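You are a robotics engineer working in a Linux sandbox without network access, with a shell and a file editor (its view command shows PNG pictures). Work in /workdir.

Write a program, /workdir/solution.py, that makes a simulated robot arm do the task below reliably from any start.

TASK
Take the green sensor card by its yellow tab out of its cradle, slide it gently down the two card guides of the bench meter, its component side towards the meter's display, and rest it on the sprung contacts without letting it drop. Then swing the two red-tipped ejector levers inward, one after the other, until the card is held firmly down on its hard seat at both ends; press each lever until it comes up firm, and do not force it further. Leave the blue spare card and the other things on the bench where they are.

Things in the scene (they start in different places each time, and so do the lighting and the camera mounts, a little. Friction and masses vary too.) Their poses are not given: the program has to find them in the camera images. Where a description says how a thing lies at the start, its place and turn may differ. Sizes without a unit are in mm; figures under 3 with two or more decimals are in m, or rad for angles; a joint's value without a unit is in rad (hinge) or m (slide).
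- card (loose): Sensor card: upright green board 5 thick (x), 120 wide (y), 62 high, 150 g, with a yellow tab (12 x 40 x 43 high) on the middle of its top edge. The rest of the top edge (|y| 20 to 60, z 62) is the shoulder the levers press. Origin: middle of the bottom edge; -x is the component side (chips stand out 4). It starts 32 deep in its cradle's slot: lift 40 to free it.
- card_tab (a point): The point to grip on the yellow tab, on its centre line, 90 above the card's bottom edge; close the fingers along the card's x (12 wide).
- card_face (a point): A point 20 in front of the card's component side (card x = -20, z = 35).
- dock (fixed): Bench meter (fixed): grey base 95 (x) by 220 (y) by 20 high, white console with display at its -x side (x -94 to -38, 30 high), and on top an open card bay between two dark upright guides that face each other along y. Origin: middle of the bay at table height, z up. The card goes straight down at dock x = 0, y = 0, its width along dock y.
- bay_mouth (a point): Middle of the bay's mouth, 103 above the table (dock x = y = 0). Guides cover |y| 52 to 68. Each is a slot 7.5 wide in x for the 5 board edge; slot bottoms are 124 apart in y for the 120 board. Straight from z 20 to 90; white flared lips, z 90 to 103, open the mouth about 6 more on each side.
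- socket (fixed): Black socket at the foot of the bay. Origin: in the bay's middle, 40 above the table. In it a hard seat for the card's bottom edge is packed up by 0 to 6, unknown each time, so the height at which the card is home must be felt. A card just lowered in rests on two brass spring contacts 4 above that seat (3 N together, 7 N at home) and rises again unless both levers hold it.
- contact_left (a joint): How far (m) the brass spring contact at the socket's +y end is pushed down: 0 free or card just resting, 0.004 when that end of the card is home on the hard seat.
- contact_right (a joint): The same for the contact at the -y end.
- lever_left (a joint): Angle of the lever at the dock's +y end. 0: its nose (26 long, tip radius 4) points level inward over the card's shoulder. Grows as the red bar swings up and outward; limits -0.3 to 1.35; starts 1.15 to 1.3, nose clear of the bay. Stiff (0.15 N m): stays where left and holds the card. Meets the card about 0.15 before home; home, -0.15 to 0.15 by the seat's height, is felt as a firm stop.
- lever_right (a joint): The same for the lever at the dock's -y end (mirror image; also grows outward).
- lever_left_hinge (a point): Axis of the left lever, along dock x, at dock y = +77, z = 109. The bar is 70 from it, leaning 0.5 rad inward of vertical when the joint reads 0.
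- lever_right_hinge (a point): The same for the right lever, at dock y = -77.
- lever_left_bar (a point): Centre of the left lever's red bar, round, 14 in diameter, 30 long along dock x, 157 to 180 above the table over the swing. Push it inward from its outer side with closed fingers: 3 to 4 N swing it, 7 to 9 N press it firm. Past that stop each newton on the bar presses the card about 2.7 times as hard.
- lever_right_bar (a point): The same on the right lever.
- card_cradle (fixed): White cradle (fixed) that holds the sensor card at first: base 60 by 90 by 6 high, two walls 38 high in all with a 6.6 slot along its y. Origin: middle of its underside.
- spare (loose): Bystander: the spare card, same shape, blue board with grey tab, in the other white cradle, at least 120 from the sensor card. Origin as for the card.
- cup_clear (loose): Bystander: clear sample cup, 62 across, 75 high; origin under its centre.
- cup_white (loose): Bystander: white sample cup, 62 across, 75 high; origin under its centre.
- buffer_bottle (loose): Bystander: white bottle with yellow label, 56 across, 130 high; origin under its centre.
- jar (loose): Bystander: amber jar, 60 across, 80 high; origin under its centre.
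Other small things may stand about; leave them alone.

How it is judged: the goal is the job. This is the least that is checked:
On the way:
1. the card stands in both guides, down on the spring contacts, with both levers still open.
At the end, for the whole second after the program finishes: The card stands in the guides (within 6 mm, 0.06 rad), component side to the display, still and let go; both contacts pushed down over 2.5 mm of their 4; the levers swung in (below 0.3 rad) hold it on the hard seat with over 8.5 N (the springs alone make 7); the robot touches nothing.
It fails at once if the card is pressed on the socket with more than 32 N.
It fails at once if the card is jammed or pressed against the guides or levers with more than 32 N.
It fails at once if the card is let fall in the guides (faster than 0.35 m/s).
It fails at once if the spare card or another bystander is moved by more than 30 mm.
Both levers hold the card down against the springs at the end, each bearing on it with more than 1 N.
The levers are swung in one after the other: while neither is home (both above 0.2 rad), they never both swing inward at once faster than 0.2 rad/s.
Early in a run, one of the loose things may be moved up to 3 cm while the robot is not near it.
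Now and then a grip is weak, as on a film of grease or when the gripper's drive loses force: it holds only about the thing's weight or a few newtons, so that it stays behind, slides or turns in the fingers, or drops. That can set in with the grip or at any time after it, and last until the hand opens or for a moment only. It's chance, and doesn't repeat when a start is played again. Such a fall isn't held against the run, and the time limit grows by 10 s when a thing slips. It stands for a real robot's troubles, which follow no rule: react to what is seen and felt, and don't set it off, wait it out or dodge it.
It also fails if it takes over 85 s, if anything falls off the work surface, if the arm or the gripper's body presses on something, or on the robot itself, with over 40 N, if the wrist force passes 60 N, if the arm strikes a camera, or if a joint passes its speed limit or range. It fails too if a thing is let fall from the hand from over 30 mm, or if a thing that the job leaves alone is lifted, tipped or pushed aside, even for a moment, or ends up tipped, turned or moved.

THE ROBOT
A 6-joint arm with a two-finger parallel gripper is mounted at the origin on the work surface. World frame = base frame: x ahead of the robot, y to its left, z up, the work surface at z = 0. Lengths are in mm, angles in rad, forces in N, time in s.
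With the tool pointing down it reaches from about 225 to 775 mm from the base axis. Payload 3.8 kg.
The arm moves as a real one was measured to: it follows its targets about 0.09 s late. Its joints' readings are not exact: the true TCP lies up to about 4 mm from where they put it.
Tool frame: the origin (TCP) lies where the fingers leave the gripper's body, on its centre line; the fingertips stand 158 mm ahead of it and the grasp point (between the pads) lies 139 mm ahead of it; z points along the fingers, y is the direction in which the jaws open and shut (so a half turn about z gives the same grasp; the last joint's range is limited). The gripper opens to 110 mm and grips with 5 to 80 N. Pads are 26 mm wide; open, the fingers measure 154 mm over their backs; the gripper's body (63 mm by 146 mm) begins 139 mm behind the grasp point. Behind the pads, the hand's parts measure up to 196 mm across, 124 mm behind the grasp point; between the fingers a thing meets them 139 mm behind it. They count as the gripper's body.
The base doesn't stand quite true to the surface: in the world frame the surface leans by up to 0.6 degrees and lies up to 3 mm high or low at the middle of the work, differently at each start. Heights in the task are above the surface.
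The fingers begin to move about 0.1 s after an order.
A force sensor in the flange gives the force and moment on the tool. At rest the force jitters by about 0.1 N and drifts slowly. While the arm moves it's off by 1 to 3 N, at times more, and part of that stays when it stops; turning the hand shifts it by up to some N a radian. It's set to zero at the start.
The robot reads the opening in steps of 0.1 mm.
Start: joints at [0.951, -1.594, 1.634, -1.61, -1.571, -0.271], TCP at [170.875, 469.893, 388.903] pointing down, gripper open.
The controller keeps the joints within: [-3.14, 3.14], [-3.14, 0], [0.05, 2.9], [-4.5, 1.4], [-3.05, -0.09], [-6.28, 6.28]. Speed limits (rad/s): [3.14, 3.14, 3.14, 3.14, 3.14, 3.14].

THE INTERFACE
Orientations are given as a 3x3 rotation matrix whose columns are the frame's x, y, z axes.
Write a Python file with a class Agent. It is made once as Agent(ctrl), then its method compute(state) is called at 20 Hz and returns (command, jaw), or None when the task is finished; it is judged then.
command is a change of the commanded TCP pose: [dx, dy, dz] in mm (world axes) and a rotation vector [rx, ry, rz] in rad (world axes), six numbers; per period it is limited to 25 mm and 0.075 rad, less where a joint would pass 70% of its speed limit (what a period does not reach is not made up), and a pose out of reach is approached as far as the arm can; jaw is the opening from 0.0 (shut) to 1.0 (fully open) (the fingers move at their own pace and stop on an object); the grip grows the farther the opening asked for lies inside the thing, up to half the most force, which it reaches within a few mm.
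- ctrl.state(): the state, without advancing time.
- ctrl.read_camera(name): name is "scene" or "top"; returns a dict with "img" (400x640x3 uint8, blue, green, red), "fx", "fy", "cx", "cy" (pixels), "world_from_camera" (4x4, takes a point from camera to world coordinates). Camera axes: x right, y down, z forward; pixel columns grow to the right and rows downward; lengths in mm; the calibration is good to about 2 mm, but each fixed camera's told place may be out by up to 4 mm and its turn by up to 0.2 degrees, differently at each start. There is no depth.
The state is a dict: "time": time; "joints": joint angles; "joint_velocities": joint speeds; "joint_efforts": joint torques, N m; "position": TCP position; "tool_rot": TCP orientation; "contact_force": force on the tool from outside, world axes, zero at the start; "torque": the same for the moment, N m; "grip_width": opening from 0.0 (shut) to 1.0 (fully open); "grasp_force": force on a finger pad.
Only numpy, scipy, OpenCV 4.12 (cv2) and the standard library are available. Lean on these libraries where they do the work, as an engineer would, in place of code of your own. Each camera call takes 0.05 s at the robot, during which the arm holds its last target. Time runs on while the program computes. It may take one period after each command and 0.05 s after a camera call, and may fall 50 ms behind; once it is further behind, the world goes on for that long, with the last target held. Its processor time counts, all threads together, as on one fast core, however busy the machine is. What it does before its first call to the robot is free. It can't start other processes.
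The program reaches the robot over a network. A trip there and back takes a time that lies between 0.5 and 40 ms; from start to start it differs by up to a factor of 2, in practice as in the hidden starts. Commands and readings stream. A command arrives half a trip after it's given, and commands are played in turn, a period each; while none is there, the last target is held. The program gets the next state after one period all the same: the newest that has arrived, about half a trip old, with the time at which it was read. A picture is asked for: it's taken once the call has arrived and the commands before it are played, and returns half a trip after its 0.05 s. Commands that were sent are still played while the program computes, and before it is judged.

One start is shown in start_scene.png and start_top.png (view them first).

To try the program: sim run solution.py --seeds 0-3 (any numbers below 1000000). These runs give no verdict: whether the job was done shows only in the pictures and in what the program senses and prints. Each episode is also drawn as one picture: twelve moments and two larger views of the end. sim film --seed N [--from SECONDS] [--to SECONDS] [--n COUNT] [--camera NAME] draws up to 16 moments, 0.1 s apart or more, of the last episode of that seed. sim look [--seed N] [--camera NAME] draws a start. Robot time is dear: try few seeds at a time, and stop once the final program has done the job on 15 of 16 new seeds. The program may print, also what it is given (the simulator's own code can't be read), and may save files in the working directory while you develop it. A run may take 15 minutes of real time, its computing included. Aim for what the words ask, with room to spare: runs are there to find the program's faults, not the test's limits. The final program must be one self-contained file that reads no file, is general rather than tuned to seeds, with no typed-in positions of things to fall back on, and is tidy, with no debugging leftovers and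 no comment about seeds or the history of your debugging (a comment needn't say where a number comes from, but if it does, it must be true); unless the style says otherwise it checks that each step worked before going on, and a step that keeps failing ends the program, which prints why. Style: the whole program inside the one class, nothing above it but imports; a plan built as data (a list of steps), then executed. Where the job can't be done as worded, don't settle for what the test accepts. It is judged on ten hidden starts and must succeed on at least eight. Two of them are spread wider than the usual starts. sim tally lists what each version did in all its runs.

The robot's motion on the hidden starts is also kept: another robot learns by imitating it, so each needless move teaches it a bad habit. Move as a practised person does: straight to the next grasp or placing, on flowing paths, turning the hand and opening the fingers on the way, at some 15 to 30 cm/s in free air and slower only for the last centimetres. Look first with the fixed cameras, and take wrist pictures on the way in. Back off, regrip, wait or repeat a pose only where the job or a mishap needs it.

View /workdir/start_scene.png

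View /workdir/start_top.png

```bash
cd /workdir; ls -la; sim --help; sim run --help; sim look --help; sim film --help; python3 -V; nproc
```

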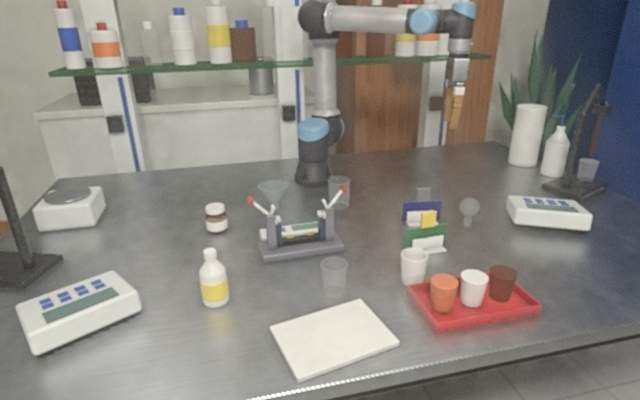

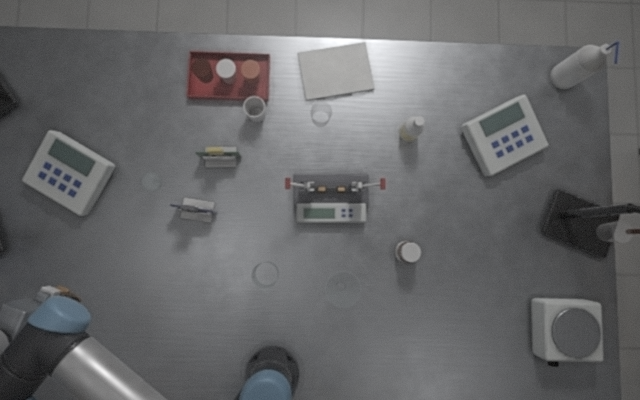

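```text
total 648
drwxr-xr-x  3 agent agent   4096 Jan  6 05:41 .
drwxr-xr-x 23 root  root    4096 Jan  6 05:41 ..
drwxr-xr-x  2 agent agent   4096 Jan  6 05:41 pics
-rw-r--r--  1 agent agent 332384 Jan  1  1970 start_scene.png
-rw-r--r--  1 agent agent 314703 Jan  1  1970 start_top.png
usage: sim [-h] {run,look,film,tally} ...

positional arguments:
  {run,look,film,tally}

options:
  -h, --help            show this help message and exit
usage: sim run [-h] [--seeds SEEDS] [--film] program

positional arguments:
  program

options:
  -h, --help     show this help message and exit
  --seeds SEEDS
  --film
usage: sim look [-h] [--seed SEED] [--camera CAMERA]

options:
  -h, --help       show this help message and exit
  --seed SEED
  --camera CAMERA
usage: sim film [-h] [--seed SEED] [--from START] [--to STOP] [--n N]
                [--camera CAMERA]

options:
  -h, --help       show this help message and exit
  --seed SEED
  --from START
  --to STOP
  --n N
  --camera CAMERA
Python 3.13.15
4
```

```bash
cd /workdir; mkdir -p data; cat > grab.py <<'E'
import numpy as np, cv2, pickle, os, time
class Agent:
    def __init__(s, ctrl):
        s.c=ctrl
    def compute(s, st):
        d={n:s.c.read_camera(n) for n in ("scene","top")}
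        d['state']=st
        d['more']=[{n:s.c.read_camera(n)['img'] for n in ("scene","top")} for _ in range(2)]
        k=len([f for f in os.listdir('/workdir/data') if f.startswith('g')])
        pickle.dump(d,open('/workdir/data/g%02d.pkl'%k,'wb'))
        np.set_printoptions(precision=4,suppress=True)
        print(st)
        for n in ("scene","top"):
            print(n,{k:v for k,v in d[n].items() if k!='img'})
        return None
E
time sim run grab.py --seeds 0-1; ls data pics; sim tally
```

```text
seed 0: ran (1.8 s)
  peaks (forces smoothed over 0.04 s; joint_speed as a share of its limit): {'wrist_N': 0.05, 'joint_speed': 0.0}
  printed:
    {'time': 0.0, 'joints': array([ 0.9507, -1.5943,  1.6338, -1.6103, -1.5708, -0.2714]), 'joint_velocities': array([ 0.0009, -0.0006, -0.0018, -0.0014, -0.0012, -0.    ]), 'joint_efforts': array([ -0.0055, -23.4612, -24.5423,  -2.8059,  -0.0129,   0.0034]), 'position': array([170.8785, 469.8781, 388.8825]), 'tool_rot': array([[-0.3417, -0.9398, -0.    ],
           [-0.9398,  0.3417, -0.    ],
           [ 0.    ,  0.    , -1.    ]]), 'contact_force': array([0., 0., 0.]), 'torque': array([-0.    , -0.0005,  0.0003]), 'grasp_force': 0.0, 'grip_width': 1.0001719457013574}
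    scene {'fx': 422.7144312016814, 'fy': 422.7144312016814, 'cx': 320.1040392533488, 'cy': 201.30053448344583, 'world_from_camera': array([[   0.2133,    0.4243,   -0.88  , 1522.1363],
           [   0.9769,   -0.0833,    0.1967, -315.5483],
           [   0.0101,   -0.9017,   -0.4323,  617.374 ],
           [   0.    ,    0.    ,    0.    ,    1.    ]])}
    top {'fx': 429.70562895887076, 'fy': 429.70562895887076, 'cx': 310.9132312683491, 'cy': 197.30246171884207, 'world_from_camera': array([[  -0.0059,   -0.9917,    0.1287,  361.7782],
           [  -1.    ,    0.0063,    0.0027, -105.1207],
           [  -0.0035,   -0.1286,   -0.9917, 1251.7786],
           [   0.    ,    0.    ,    0.    ,    1.    ]])}
seed 1: ran (1.75 s)
  peaks (forces smoothed over 0.04 s; joint_speed as a share of its limit): {'wrist_N': 0.03, 'joint_speed': 0.0}
  printed:
    {'time': 0.0, 'joints': array([ 0.9507, -1.5943,  1.6338, -1.6103, -1.5708, -0.2713]), 'joint_velocities': array([-0.0003,  0.0003, -0.0022,  0.0006,  0.0016,  0.0013]), 'joint_efforts': array([ -0.2333, -23.0577, -24.5723,  -2.83  ,  -0.0113,   0.0079]), 'position': array([170.8767, 469.8992, 388.8969]), 'tool_rot': array([[-0.3418, -0.9398, -0.    ],
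           [-0.9398,  0.3418,  0.    ],
           [-0.    ,  0.    , -1.    ]]), 'contact_force': array([0., 0., 0.]), 'torque': array([0.0055, 0.0036, 0.0021]), 'grasp_force': 0.0, 'grip_width': 1.0001719457013574}
    scene {'fx': 422.7144312016814, 'fy': 422.7144312016814, 'cx': 320.1040392533488, 'cy': 201.30053448344583, 'world_from_camera': array([[   0.239 ,    0.3906,   -0.889 , 1528.7143],
           [   0.971 ,   -0.0908,    0.2211, -333.7915],
           [   0.0056,   -0.9161,   -0.4009,  571.1813],
           [   0.    ,    0.    ,    0.    ,    1.    ]])}
    top {'fx': 429.70562895887076, 'fy': 429.70562895887076, 'cx': 310.9132312683491, 'cy': 197.30246171884207, 'world_from_camera': array([[  -0.0201,   -0.9914,    0.1295,  357.0696],
           [  -0.9998,    0.0201,   -0.0011,  -87.638 ],
           [  -0.0015,   -0.1295,   -0.9916, 1272.9052],
           [   0.    ,    0.    ,    0.    ,    1.    ]])}
2 run
data:
g00.pkl
g01.pkl

pics:
version 1, grab.py: 2 runs, on seeds 0-1; peak wrist force 0 N, highest fall 0 mm, largest shift of a thing to be left alone 0 mm
The program as it stands hasn't run.

real	0m5.963s
user	0m0.033s
sys	0m0.000s
```

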